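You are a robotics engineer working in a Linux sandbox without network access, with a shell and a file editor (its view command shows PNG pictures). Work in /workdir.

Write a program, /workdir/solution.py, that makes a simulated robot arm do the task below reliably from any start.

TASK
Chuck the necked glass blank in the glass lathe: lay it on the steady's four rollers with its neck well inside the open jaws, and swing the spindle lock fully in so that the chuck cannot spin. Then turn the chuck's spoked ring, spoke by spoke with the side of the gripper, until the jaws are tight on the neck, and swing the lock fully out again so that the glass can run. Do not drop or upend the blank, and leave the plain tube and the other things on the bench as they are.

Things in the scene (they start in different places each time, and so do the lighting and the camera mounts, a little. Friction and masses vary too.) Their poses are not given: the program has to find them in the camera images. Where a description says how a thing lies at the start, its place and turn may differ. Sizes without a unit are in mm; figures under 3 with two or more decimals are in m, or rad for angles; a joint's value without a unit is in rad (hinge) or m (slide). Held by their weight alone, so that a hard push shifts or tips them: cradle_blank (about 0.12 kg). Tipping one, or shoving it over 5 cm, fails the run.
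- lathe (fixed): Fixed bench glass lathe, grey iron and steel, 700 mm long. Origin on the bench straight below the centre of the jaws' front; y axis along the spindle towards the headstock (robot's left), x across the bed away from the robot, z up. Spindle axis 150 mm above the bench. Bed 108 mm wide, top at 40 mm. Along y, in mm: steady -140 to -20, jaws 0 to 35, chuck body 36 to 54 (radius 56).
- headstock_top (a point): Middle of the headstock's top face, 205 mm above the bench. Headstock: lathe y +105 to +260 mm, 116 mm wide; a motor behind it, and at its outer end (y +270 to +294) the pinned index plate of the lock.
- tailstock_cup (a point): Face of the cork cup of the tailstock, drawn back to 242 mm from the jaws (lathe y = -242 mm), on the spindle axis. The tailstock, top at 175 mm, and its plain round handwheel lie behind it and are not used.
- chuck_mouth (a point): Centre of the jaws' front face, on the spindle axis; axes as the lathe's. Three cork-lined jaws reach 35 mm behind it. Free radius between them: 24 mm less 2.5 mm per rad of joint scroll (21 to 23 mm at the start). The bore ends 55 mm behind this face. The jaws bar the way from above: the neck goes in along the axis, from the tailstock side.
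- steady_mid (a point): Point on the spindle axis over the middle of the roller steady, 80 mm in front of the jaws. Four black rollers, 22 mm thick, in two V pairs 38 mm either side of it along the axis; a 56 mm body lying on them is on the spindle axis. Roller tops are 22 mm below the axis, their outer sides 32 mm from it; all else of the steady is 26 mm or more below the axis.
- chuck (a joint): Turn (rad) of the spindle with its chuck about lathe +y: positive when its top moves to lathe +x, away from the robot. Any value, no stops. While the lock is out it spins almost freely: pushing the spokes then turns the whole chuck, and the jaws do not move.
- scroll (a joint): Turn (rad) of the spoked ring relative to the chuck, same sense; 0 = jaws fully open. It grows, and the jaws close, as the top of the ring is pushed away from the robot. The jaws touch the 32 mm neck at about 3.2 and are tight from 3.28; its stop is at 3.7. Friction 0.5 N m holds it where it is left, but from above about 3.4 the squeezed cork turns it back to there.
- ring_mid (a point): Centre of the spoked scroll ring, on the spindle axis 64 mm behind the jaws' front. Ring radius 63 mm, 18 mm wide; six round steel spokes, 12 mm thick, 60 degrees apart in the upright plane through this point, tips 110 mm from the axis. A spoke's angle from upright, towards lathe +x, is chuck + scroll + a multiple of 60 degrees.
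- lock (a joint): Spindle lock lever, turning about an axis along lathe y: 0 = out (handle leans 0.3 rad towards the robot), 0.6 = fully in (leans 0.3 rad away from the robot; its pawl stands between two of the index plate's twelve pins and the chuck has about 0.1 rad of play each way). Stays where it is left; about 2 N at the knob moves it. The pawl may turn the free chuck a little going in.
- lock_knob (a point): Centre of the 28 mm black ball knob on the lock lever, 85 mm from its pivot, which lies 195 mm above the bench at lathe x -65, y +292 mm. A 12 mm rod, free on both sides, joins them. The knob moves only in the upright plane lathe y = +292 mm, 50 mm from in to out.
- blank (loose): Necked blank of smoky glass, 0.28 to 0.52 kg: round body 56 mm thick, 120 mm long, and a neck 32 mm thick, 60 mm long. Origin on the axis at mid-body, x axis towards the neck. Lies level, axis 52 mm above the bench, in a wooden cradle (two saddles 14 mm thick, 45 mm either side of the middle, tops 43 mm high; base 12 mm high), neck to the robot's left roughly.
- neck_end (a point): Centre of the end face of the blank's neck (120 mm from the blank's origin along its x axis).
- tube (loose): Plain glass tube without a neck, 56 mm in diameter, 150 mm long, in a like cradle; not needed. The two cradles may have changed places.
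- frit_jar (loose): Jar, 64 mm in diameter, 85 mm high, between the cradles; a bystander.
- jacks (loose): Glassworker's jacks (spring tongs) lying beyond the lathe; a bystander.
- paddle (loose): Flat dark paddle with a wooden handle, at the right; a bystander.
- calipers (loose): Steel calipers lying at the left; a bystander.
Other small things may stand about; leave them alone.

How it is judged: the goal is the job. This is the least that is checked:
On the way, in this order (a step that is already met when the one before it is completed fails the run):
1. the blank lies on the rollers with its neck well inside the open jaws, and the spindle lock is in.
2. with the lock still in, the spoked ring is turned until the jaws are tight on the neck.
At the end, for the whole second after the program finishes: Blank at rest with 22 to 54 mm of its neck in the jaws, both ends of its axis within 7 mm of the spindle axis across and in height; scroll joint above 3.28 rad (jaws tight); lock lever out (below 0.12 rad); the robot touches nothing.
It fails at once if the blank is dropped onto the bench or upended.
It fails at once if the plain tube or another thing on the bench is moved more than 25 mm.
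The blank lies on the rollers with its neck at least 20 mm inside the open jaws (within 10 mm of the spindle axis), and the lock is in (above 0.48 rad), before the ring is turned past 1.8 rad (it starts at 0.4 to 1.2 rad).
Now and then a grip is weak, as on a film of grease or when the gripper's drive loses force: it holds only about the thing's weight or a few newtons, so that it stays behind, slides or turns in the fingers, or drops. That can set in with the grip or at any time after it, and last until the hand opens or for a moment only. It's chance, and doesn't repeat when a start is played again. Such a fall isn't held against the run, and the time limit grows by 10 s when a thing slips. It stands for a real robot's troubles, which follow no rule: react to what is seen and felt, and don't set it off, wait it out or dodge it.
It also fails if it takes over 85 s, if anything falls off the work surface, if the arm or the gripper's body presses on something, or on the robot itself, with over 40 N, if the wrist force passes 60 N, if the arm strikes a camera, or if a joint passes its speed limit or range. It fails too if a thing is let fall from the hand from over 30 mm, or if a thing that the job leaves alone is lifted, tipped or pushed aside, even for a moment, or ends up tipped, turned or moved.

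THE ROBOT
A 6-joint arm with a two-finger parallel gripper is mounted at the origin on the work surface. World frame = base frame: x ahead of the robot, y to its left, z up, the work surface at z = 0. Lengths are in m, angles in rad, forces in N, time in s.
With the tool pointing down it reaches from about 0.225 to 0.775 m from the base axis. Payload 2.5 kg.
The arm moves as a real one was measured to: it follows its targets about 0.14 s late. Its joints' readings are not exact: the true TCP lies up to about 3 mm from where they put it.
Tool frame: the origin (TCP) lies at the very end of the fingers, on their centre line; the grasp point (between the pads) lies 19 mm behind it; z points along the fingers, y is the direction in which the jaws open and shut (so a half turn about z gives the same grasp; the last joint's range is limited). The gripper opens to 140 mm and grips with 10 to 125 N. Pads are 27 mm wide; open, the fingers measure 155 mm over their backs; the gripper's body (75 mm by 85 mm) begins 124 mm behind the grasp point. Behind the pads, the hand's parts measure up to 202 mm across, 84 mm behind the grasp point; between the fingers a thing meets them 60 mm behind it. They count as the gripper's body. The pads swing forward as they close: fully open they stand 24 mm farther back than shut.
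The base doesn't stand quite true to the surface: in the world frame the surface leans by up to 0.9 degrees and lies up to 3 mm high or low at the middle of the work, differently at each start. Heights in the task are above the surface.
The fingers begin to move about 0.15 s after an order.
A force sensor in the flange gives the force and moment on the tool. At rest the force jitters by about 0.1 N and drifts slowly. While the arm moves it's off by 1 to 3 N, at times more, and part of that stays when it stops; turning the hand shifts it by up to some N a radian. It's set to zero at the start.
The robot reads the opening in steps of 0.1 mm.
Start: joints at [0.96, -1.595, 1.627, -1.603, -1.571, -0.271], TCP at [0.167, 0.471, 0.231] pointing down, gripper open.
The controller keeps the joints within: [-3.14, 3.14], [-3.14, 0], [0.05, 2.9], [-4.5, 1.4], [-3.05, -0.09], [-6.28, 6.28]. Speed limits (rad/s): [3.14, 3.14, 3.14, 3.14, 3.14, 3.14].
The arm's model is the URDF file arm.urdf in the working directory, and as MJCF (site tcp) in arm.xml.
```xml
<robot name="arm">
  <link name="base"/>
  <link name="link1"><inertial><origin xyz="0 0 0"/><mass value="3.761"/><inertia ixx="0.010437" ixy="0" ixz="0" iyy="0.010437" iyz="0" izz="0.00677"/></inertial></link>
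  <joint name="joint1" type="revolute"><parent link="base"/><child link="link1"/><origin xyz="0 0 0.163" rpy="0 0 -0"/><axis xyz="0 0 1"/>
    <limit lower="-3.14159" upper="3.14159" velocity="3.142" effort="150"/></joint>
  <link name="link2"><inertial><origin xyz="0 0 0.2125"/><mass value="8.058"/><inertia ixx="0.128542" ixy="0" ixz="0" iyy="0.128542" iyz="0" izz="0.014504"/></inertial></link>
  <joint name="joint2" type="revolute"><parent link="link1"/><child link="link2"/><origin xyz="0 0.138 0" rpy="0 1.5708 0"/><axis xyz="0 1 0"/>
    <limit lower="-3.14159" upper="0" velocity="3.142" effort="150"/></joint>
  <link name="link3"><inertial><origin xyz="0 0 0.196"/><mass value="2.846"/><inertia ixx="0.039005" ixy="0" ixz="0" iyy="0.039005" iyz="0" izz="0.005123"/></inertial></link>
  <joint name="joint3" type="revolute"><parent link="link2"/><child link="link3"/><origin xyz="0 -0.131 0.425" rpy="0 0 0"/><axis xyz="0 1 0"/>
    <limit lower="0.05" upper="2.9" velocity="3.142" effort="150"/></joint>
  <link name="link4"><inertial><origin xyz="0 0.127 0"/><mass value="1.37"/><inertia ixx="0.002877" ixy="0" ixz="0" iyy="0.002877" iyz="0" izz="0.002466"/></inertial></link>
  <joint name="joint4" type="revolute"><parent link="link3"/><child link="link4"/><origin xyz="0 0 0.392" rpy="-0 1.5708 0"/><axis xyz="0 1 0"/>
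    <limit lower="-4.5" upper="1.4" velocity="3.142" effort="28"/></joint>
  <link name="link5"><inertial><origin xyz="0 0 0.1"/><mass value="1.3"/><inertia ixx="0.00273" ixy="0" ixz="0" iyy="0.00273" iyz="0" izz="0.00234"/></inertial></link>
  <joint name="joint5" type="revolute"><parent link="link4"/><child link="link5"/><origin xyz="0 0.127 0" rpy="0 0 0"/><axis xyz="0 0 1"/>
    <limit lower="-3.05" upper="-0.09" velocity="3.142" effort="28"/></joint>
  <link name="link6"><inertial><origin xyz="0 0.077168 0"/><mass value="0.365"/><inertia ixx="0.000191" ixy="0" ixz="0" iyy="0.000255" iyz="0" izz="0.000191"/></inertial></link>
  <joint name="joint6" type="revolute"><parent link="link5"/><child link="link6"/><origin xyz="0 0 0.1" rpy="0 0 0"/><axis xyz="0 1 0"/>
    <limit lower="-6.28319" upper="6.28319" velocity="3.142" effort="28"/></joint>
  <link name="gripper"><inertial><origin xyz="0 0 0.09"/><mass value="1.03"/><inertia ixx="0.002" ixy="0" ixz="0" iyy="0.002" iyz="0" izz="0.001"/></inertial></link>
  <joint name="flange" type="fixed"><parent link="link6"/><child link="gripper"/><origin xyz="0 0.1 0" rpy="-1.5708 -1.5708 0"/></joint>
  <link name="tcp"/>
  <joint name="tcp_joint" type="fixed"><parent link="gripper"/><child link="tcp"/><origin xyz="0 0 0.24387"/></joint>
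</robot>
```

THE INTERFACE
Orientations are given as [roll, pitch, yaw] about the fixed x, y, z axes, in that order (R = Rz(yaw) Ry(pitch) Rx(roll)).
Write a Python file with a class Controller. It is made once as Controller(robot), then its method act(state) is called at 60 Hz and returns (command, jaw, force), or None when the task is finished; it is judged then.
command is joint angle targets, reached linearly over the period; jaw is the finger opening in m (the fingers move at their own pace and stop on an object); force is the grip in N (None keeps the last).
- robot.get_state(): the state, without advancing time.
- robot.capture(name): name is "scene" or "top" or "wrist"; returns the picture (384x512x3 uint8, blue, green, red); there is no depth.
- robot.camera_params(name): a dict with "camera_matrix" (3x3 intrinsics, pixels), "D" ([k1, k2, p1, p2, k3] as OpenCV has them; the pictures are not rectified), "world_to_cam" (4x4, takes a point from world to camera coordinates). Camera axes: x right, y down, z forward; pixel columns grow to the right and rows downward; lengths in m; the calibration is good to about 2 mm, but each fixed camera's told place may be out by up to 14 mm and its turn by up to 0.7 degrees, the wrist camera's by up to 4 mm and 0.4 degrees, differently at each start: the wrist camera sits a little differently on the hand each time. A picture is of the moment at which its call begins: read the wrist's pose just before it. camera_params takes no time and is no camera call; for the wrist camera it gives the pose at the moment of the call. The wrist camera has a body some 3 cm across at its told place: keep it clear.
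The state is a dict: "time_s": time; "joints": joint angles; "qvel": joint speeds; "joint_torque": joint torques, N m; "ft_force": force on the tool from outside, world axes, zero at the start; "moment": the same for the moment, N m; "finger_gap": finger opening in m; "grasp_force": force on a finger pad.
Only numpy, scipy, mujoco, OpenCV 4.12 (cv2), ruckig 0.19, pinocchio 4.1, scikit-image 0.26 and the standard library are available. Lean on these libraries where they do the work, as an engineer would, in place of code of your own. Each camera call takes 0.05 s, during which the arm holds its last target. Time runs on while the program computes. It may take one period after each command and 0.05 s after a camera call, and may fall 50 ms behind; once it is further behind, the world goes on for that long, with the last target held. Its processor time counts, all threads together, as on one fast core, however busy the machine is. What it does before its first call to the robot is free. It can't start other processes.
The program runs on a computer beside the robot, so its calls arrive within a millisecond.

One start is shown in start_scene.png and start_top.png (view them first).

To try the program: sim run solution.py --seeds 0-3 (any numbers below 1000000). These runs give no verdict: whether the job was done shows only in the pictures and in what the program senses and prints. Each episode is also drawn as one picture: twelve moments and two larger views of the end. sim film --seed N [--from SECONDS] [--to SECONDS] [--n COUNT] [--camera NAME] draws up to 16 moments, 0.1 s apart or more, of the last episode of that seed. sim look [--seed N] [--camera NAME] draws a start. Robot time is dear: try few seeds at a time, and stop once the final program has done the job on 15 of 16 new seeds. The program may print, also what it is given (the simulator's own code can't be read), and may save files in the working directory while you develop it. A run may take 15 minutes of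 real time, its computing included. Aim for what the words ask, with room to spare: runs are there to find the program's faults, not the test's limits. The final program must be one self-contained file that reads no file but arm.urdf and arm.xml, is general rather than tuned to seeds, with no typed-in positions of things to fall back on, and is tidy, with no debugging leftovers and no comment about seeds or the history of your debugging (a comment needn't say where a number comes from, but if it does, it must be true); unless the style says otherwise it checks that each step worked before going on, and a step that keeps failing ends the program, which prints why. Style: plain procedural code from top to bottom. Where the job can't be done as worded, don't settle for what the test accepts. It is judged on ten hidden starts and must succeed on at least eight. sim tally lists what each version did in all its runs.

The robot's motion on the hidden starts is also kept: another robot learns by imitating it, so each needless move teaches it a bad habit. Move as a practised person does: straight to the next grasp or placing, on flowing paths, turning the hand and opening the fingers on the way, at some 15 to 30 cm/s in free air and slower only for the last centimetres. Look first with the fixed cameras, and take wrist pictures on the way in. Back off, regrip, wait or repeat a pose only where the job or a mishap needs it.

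```bash
cd /workdir; ls -la; cat arm.xml; sim --help; nproc
```

View /workdir/start_scene.png

View /workdir/start_top.png

```text
total 548
drwxr-xr-x  3 agent agent   4096 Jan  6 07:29 .
drwxr-xr-x 23 root  root    4096 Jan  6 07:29 ..
-rw-r--r--  1 agent agent   2854 Jan  1  1970 arm.urdf
-rw-r--r--  1 agent agent   1910 Jan  1  1970 arm.xml
drwxr-xr-x  2 agent agent   4096 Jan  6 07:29 pics
-rw-r--r--  1 agent agent 293163 Jan  1  1970 start_scene.png
-rw-r--r--  1 agent agent 244729 Jan  1  1970 start_top.png
<mujoco model="arm">
  <compiler angle="radian" eulerseq="XYZ"/>
  <worldbody>
    <body name="link1" pos="0 0 0.163" euler="0 0 -0">
      <joint name="joint1" axis="0 0 1" range="-3.14159 3.14159" armature="2.92"/>
      <inertial pos="0 0 0" mass="3.761" fullinertia="0.010437 0.010437 0.00677 0 0 0"/>
      <body name="link2" pos="0 0.138 0" euler="0 1.5708 0">
        <joint name="joint2" axis="0 1 0" range="-3.14159 0" armature="2.93"/>
        <inertial pos="0 0 0.2125" mass="8.058" fullinertia="0.128542 0.128542 0.014504 0 0 0"/>
        <body name="link3" pos="0 -0.131 0.425" euler="0 0 0">
          <joint name="joint3" axis="0 1 0" range="0.05 2.9" armature="2.59"/>
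          <inertial pos="0 0 0.196" mass="2.846" fullinertia="0.039005 0.039005 0.005123 0 0 0"/>
          <body name="link4" pos="0 0 0.392" euler="-0 1.5708 0">
            <joint name="joint4" axis="0 1 0" range="-4.5 1.4" armature="0.304"/>
            <inertial pos="0 0.127 0" mass="1.37" fullinertia="0.002877 0.002877 0.002466 0 0 0"/>
            <body name="link5" pos="0 0.127 0" euler="0 0 0">
              <joint name="joint5" axis="0 0 1" range="-3.05 -0.09" armature="0.299"/>
              <inertial pos="0 0 0.1" mass="1.3" fullinertia="0.00273 0.00273 0.00234 0 0 0"/>
              <body name="link6" pos="0 0 0.1" euler="0 0 0">
                <joint name="joint6" axis="0 1 0" range="-6.28319 6.28319" armature="0.292"/>
                <inertial pos="0 0.077168 0" mass="0.365" fullinertia="0.000191 0.000255 0.000191 0 0 0"/>
                <body name="gripper" pos="0 0.1 0" euler="-1.5708 -1.5708 0">
                  <inertial pos="0 0 0.090" mass="1.03" diaginertia="0.002 0.002 0.001"/>
                  <site name="tcp" pos="0 0 0.24387"/>
                </body>
              </body>
            </body>
          </body>
        </body>
      </body>
    </body>
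  </worldbody>
</mujoco>usage: sim [-h] {run,look,film,tally} ...

positional arguments:
  {run,look,film,tally}

options:
  -h, --help            show this help message and exit
4
```

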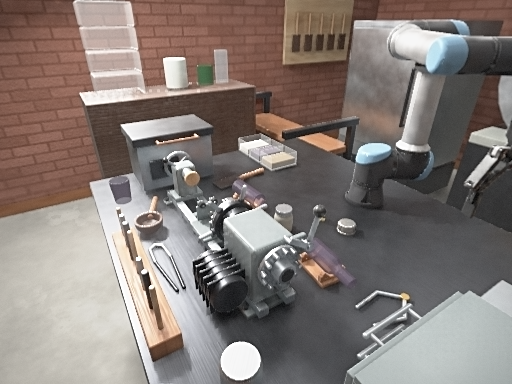

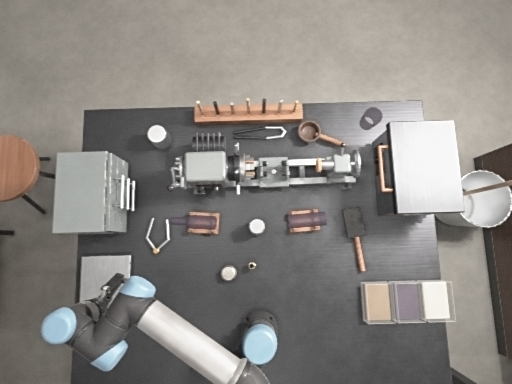

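```bash
cd /workdir; sim run --help; sim look --help; sim film --help; sim tally; ls pics; python3 -c "
import cv2
for n in ['top','scene']:
    im=cv2.imread(f'start_{n}.png')
    c=im[90:290,130:400] if n=='top' else im[130:330,120:390]
    cv2.imwrite(f'/tmp/{n}.png',cv2.resize(c,None,fx=5,fy=5,interpolation=cv2.INTER_CUBIC))
"; python3 -c "import matplotlib, torch"; pip list 2>/dev/null; lscpu | head -20
```

View /tmp/top.png

View /tmp/scene.png

```text
usage: sim run [-h] [--seeds SEEDS] [--film] program

positional arguments:
  program

options:
  -h, --help     show this help message and exit
  --seeds SEEDS
  --film
usage: sim look [-h] [--seed SEED] [--camera CAMERA]

options:
  -h, --help       show this help message and exit
  --seed SEED
  --camera CAMERA
usage: sim film [-h] [--seed SEED] [--from START] [--to STOP] [--n N]
                [--camera CAMERA]

options:
  -h, --help       show this help message and exit
  --seed SEED
  --from START
  --to STOP
  --n N
  --camera CAMERA
no runs yet
Traceback (most recent call last):
  File "<string>", line 1, in <module>
    import matplotlib, torch
ModuleNotFoundError: No module named 'matplotlib'
bash: lscpu: command not found
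```

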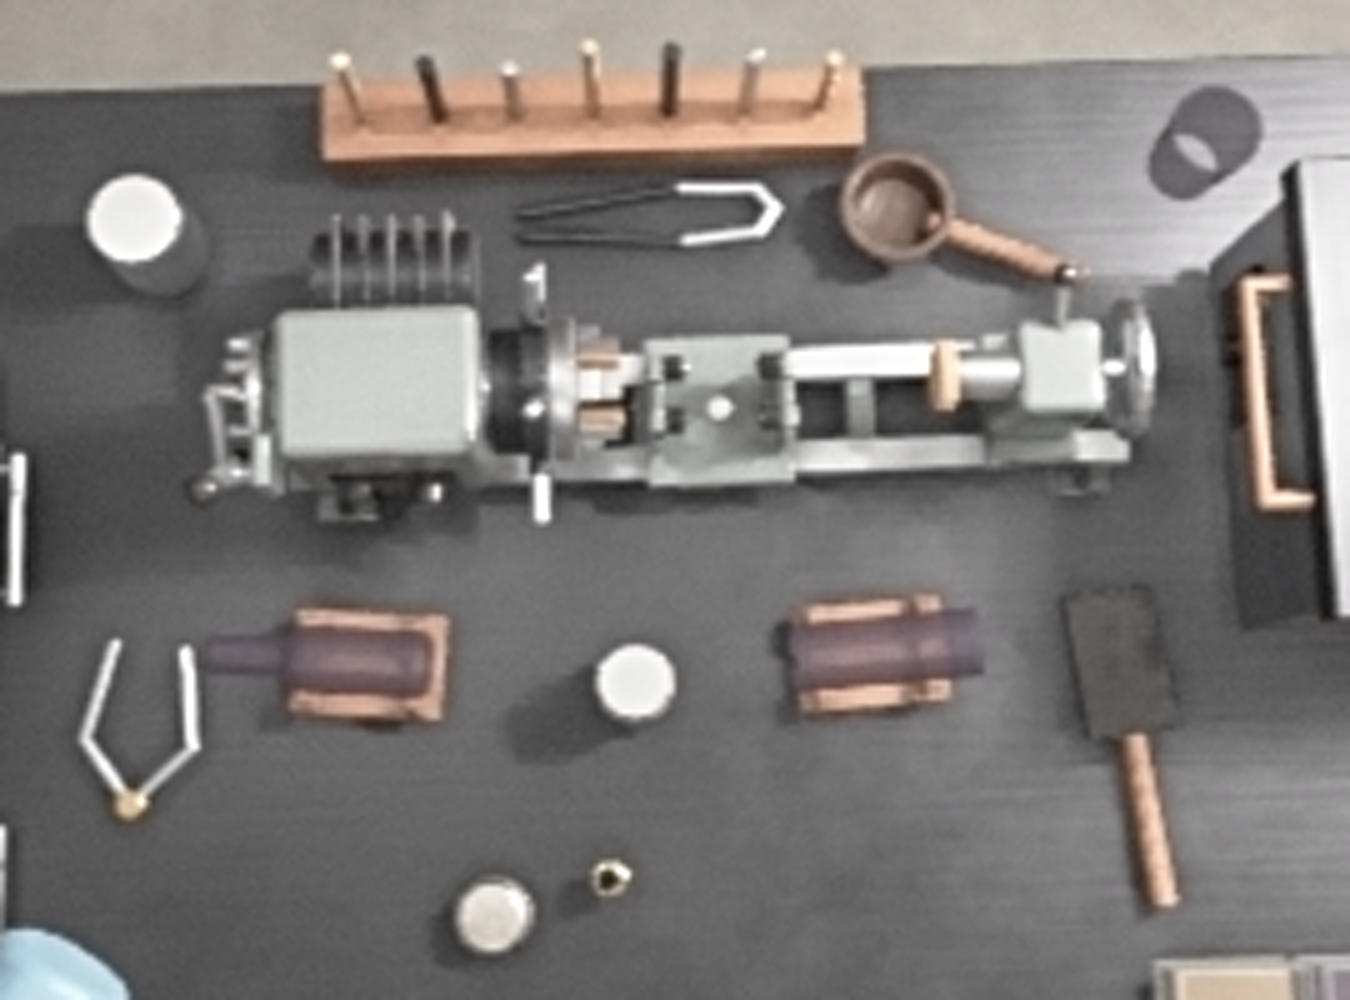

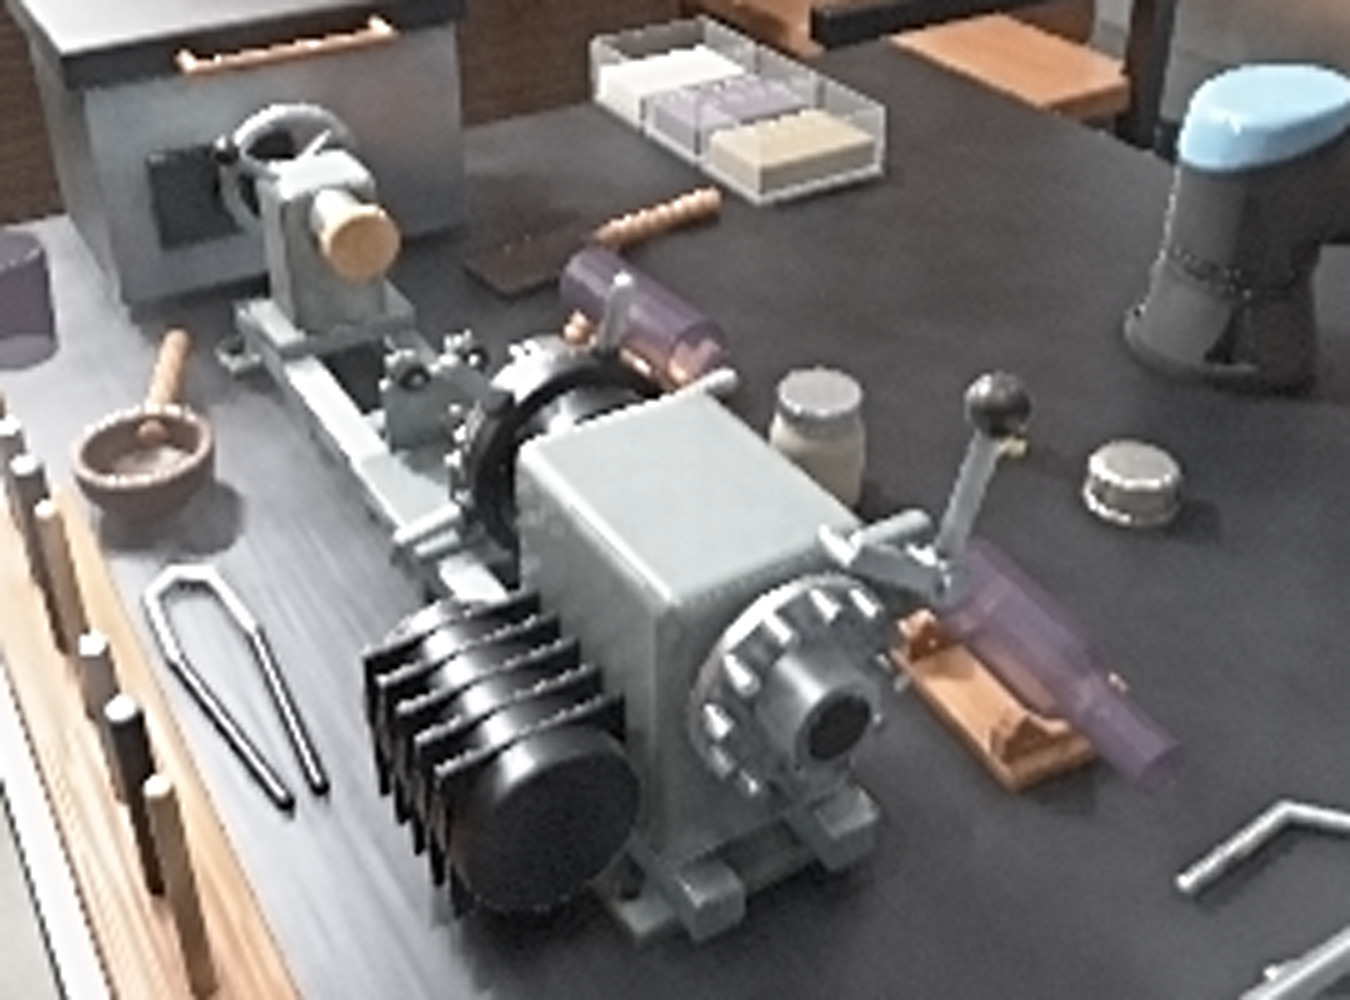

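```bash
cd /workdir; for s in 0 1 2 3 4 5 6 7; do sim look --seed $s --camera top; done; sim look --seed 0 --camera wrist; sim look --seed 1; ls -la pics
```

```text
picture: /workdir/pics/look_1.png
picture: /workdir/pics/look_2.png
picture: /workdir/pics/look_3.png
picture: /workdir/pics/look_4.png
picture: /workdir/pics/look_5.png
picture: /workdir/pics/look_6.png
picture: /workdir/pics/look_7.png
picture: /workdir/pics/look_8.png
picture: /workdir/pics/look_9.png
picture: /workdir/pics/look_10.png
total 2532
drwxr-xr-x 2 agent agent   4096 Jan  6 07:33 .
drwxr-xr-x 3 agent agent   4096 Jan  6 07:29 ..
-rw-r--r-- 1 agent agent 248233 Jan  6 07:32 look_1.png
-rw-r--r-- 1 agent agent 282601 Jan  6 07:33 look_10.png
-rw-r--r-- 1 agent agent 249691 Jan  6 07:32 look_2.png
-rw-r--r-- 1 agent agent 246316 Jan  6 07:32 look_3.png
-rw-r--r-- 1 agent agent 249406 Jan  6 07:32 look_4.png
-rw-r--r-- 1 agent agent 247071 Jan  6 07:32 look_5.png
-rw-r--r-- 1 agent agent 247233 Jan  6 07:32 look_6.png
-rw-r--r-- 1 agent agent 250428 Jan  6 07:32 look_7.png
-rw-r--r-- 1 agent agent 248919 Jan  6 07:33 look_8.png
-rw-r--r-- 1 agent agent 295575 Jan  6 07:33 look_9.png
```

```bash
cd /workdir; python3 -c "
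import cv2,numpy as np
ims=[cv2.resize(cv2.imread(f'pics/look_{i}.png')[60:330,90:430],None,fx=1.8,fy=1.8,interpolation=cv2.INTER_CUBIC) for i in range(1,9)]
ims.append(cv2.resize(cv2.imread('pics/look_9.png'),ims[0].shape[1::-1]))
cv2.imwrite('/tmp/m.png',np.vstack([np.hstack(ims[i:i+3]) for i in (0,3,6)]))"
```

View /tmp/m.png

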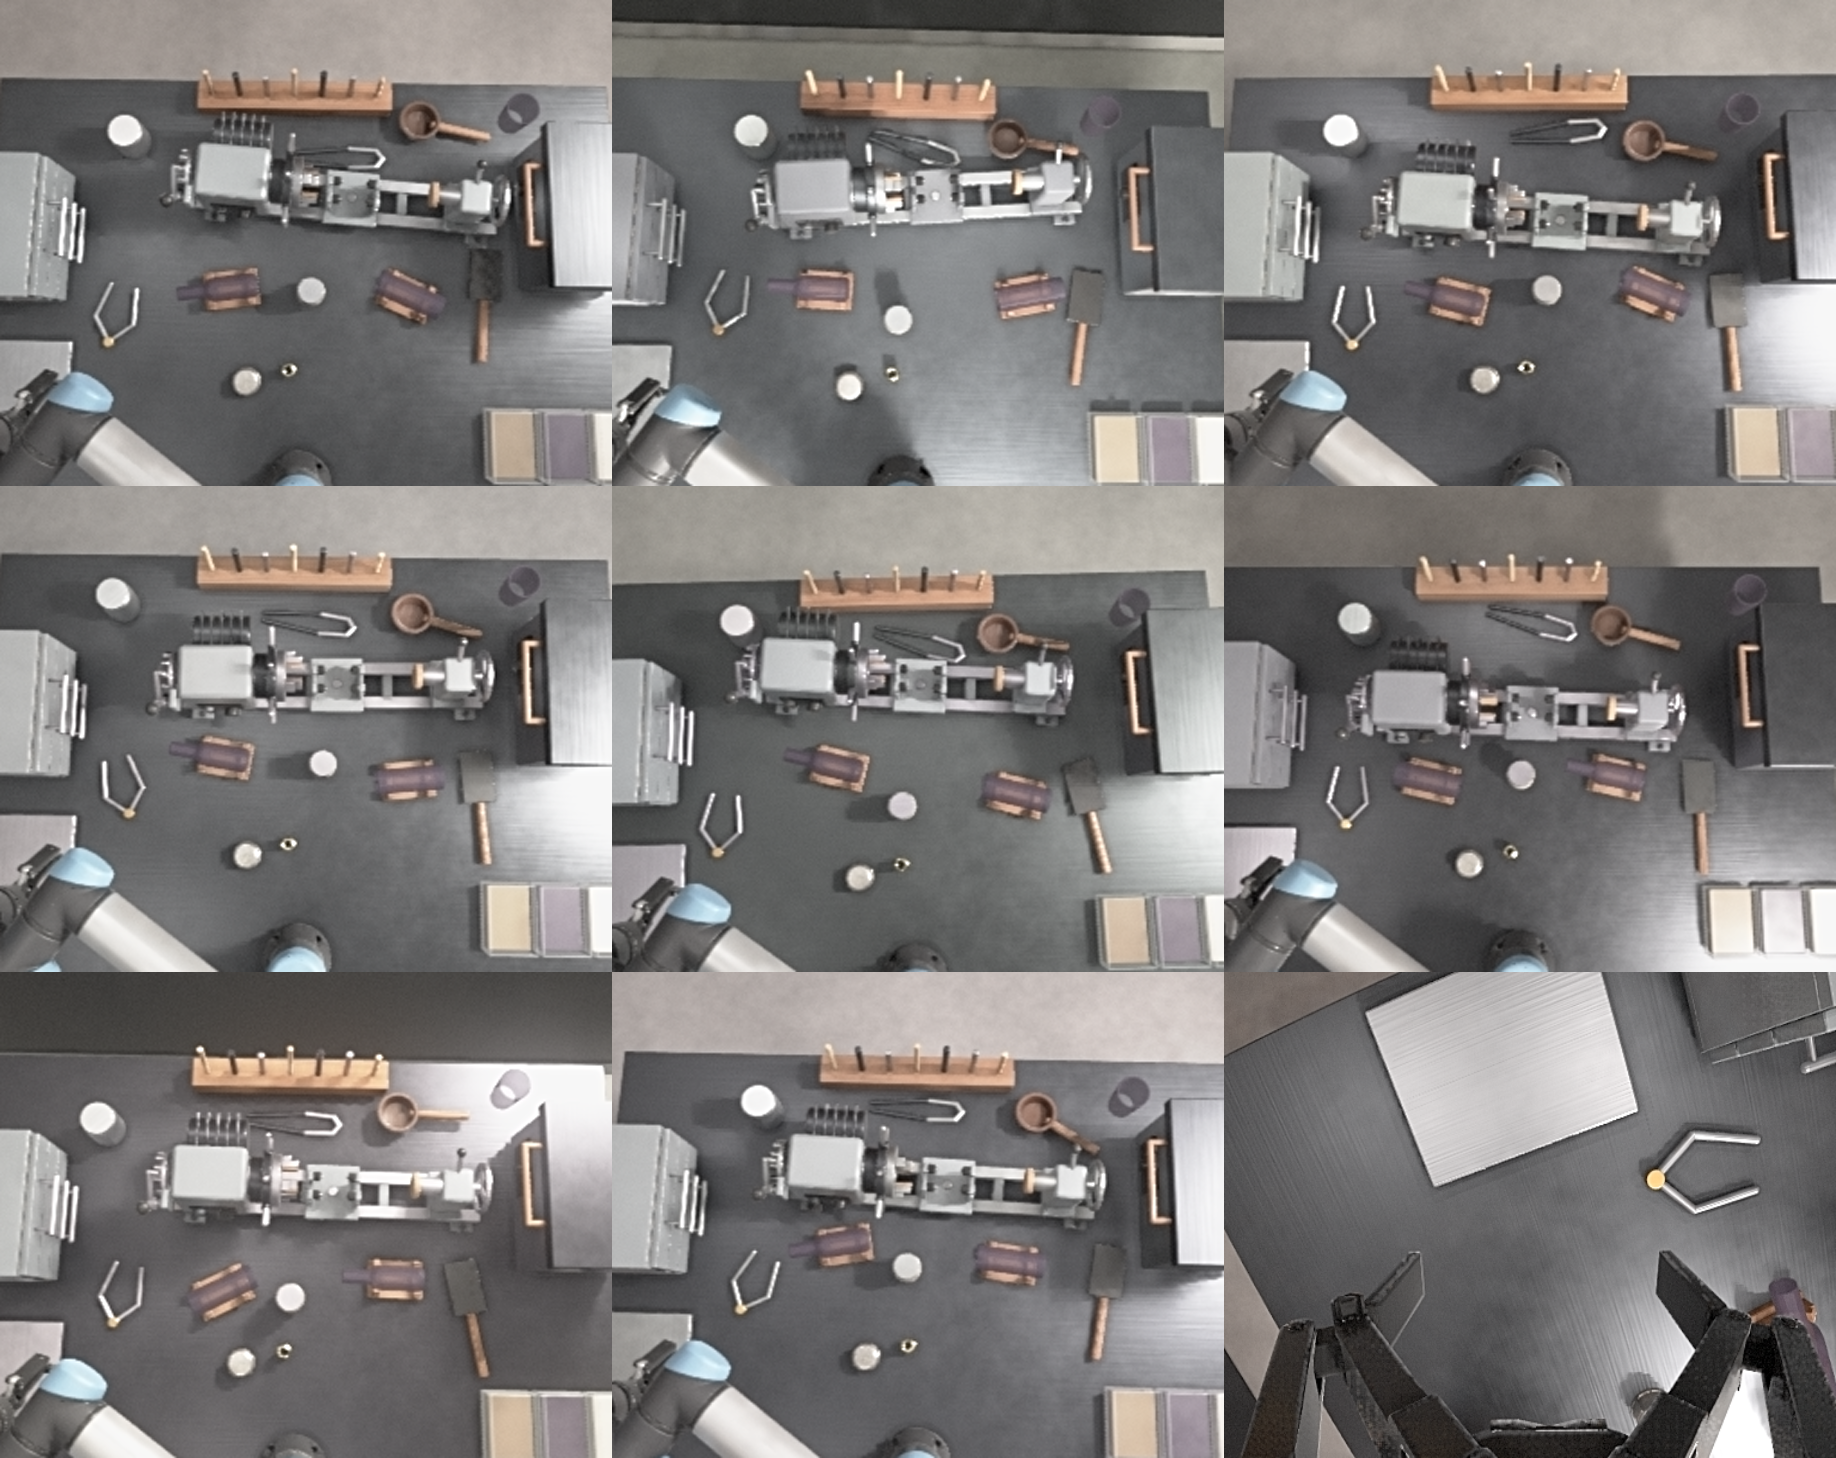

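```bash
cd /workdir; mkdir -p dev data; cat > dev/probe0.py <<'E'
import numpy as np, pickle, time, os, mujoco
class Controller:
    def __init__(s, robot):
        d={}
        st=robot.get_state()
        for n in ['top','scene','wrist']:
            d[n]=(robot.camera_params(n),robot.capture(n))
        d['state']=st
        key=int(abs(np.array(d['top'][0]['world_to_cam'])[0,3])*1e6)
        pickle.dump(d,open(f'data/start_{key}.pkl','wb'))
        np.set_printoptions(precision=4,suppress=True)
        print(key,st)
        m=mujoco.MjModel.from_xml_path('arm.xml');dd=mujoco.MjData(m);dd.qpos[:]=st['joints'];mujoco.mj_kinematics(m,dd)
        T=np.eye(4);T[:3,:3]=dd.site_xmat[0].reshape(3,3);T[:3,3]=dd.site_xpos[0];print(T)
        for n in ['top','scene','wrist']:
            p=d[n][0];print(n,np.array(p['camera_matrix']),p['D']);W=np.linalg.inv(p['world_to_cam']);print(W)
        print(np.linalg.inv(T)@W)
    def act(s,state): return None
E
sim run dev/probe0.py --seeds 0-1; ls data pics
```

```text
seed 0: ran (1.45 s)
  peaks (forces smoothed over 0.04 s; joint_speed as a share of its limit): {'wrist_N': 0.02, 'joint_speed': 0.0}
  printed:
    6331 {'time_s': 0.0, 'joints': array([ 0.9597, -1.5945,  1.6273, -1.6035, -1.5708, -0.2714]), 'qvel': array([ 0.0005, -0.0001, -0.0006, -0.0004, -0.0004, -0.0003]), 'joint_torque': array([ -0.0085, -23.0292, -23.6812,  -2.6246,  -0.0126,   0.0033]), 'ft_force': array([0., 0., 0.]), 'moment': array([-0.0001, -0.0012,  0.0007]), 'grasp_force': 0.0, 'finger_gap': 0.140052}
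    [[ 0.3332  0.9428 -0.      0.1666]
     [ 0.9428 -0.3332 -0.0001  0.4714]
     [-0.0001 -0.     -1.      0.2312]
     [ 0.      0.      0.      1.    ]]
    top [[347.5245   0.     254.2623]
     [  0.     347.5245 189.5014]
     [  0.       0.       1.    ]] [0.0004 0.     0.     0.     0.    ]
    [[ 0.0053 -0.9879  0.1552  0.3405]
     [-1.     -0.0039  0.009  -0.0041]
     [-0.0083 -0.1552 -0.9878  1.4728]
     [ 0.      0.      0.      1.    ]]
    scene [[305.9718   0.     253.4768]
     [  0.     305.9718 192.778 ]
     [  0.       0.       1.    ]] [-0.0022  0.      0.      0.      0.    ]
    [[-0.8441  0.2679 -0.4644  0.9554]
     [ 0.5358  0.4503 -0.7142  0.6587]
     [ 0.0178 -0.8517 -0.5237  0.6509]
     [ 0.      0.      0.      1.    ]]
    wrist [[299.9489   0.     260.2664]
     [  0.     299.9489 191.4817]
     [  0.       0.       1.    ]] [-0.054  0.     0.     0.     0.   ]
    [[ 0.9426 -0.324  -0.0813  0.1931]
     [-0.3341 -0.9142 -0.2296  0.5496]
     [ 0.0001  0.2436 -0.9699  0.4543]
     [ 0.      0.      0.      1.    ]]
    [[-0.0009 -0.9699 -0.2435  0.0826]
     [ 1.     -0.0009 -0.0001 -0.0011]
     [-0.0001 -0.2435  0.9699 -0.2232]
     [ 0.      0.      0.      1.    ]]
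seed 1: ran (1.45 s)
  peaks (forces smoothed over 0.04 s; joint_speed as a share of its limit): {'wrist_N': 0.03, 'joint_speed': 0.0}
  printed:
    1157 {'time_s': 0.0, 'joints': array([ 0.9597, -1.5945,  1.6272, -1.6035, -1.5708, -0.2713]), 'qvel': array([-0.0003,  0.0002, -0.0008, -0.0003,  0.0008,  0.0005]), 'joint_torque': array([ -0.349 , -22.4149, -23.7144,  -2.6514,  -0.0121,   0.0077]), 'ft_force': array([0., 0., 0.]), 'moment': array([0.0137, 0.0091, 0.0051]), 'grasp_force': 0.0, 'finger_gap': 0.140052}
    [[ 0.3333  0.9428 -0.      0.1666]
     [ 0.9428 -0.3333  0.      0.4714]
     [-0.     -0.     -1.      0.2312]
     [ 0.      0.      0.      1.    ]]
    top [[347.5245   0.     254.2623]
     [  0.     347.5245 189.5014]
     [  0.       0.       1.    ]] [0.0004 0.     0.     0.     0.    ]
    [[ 0.0147 -0.9888  0.1485  0.3476]
     [-0.9997 -0.0173 -0.0161  0.033 ]
     [ 0.0185 -0.1482 -0.9888  1.4481]
     [ 0.      0.      0.      1.    ]]
    scene [[305.9718   0.     253.4768]
     [  0.     305.9718 192.778 ]
     [  0.       0.       1.    ]] [-0.0022  0.      0.      0.      0.    ]
    [[-0.8681  0.2648 -0.4198  0.9507]
     [ 0.4962  0.4495 -0.7428  0.6877]
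     [-0.008  -0.8532 -0.5216  0.63  ]
     [ 0.      0.      0.      1.    ]]
    wrist [[299.9489   0.     260.2664]
     [  0.     299.9489 191.4817]
     [  0.       0.       1.    ]] [-0.054  0.     0.     0.     0.   ]
    [[ 0.9426 -0.324  -0.0813  0.1931]
     [-0.3341 -0.9142 -0.2296  0.5496]
     [ 0.0001  0.2436 -0.9699  0.4543]
     [ 0.      0.      0.      1.    ]]
    [[-0.0008 -0.9699 -0.2436  0.0826]
     [ 1.     -0.0008 -0.0001 -0.0011]
     [-0.0001 -0.2436  0.9699 -0.2232]
     [ 0.      0.      0.      1.    ]]
2 run
data:
start_1157.pkl
start_6331.pkl

pics:
look_1.png
look_10.png
look_2.png
look_3.png
look_4.png
look_5.png
look_6.png
look_7.png
look_8.png
look_9.png
```

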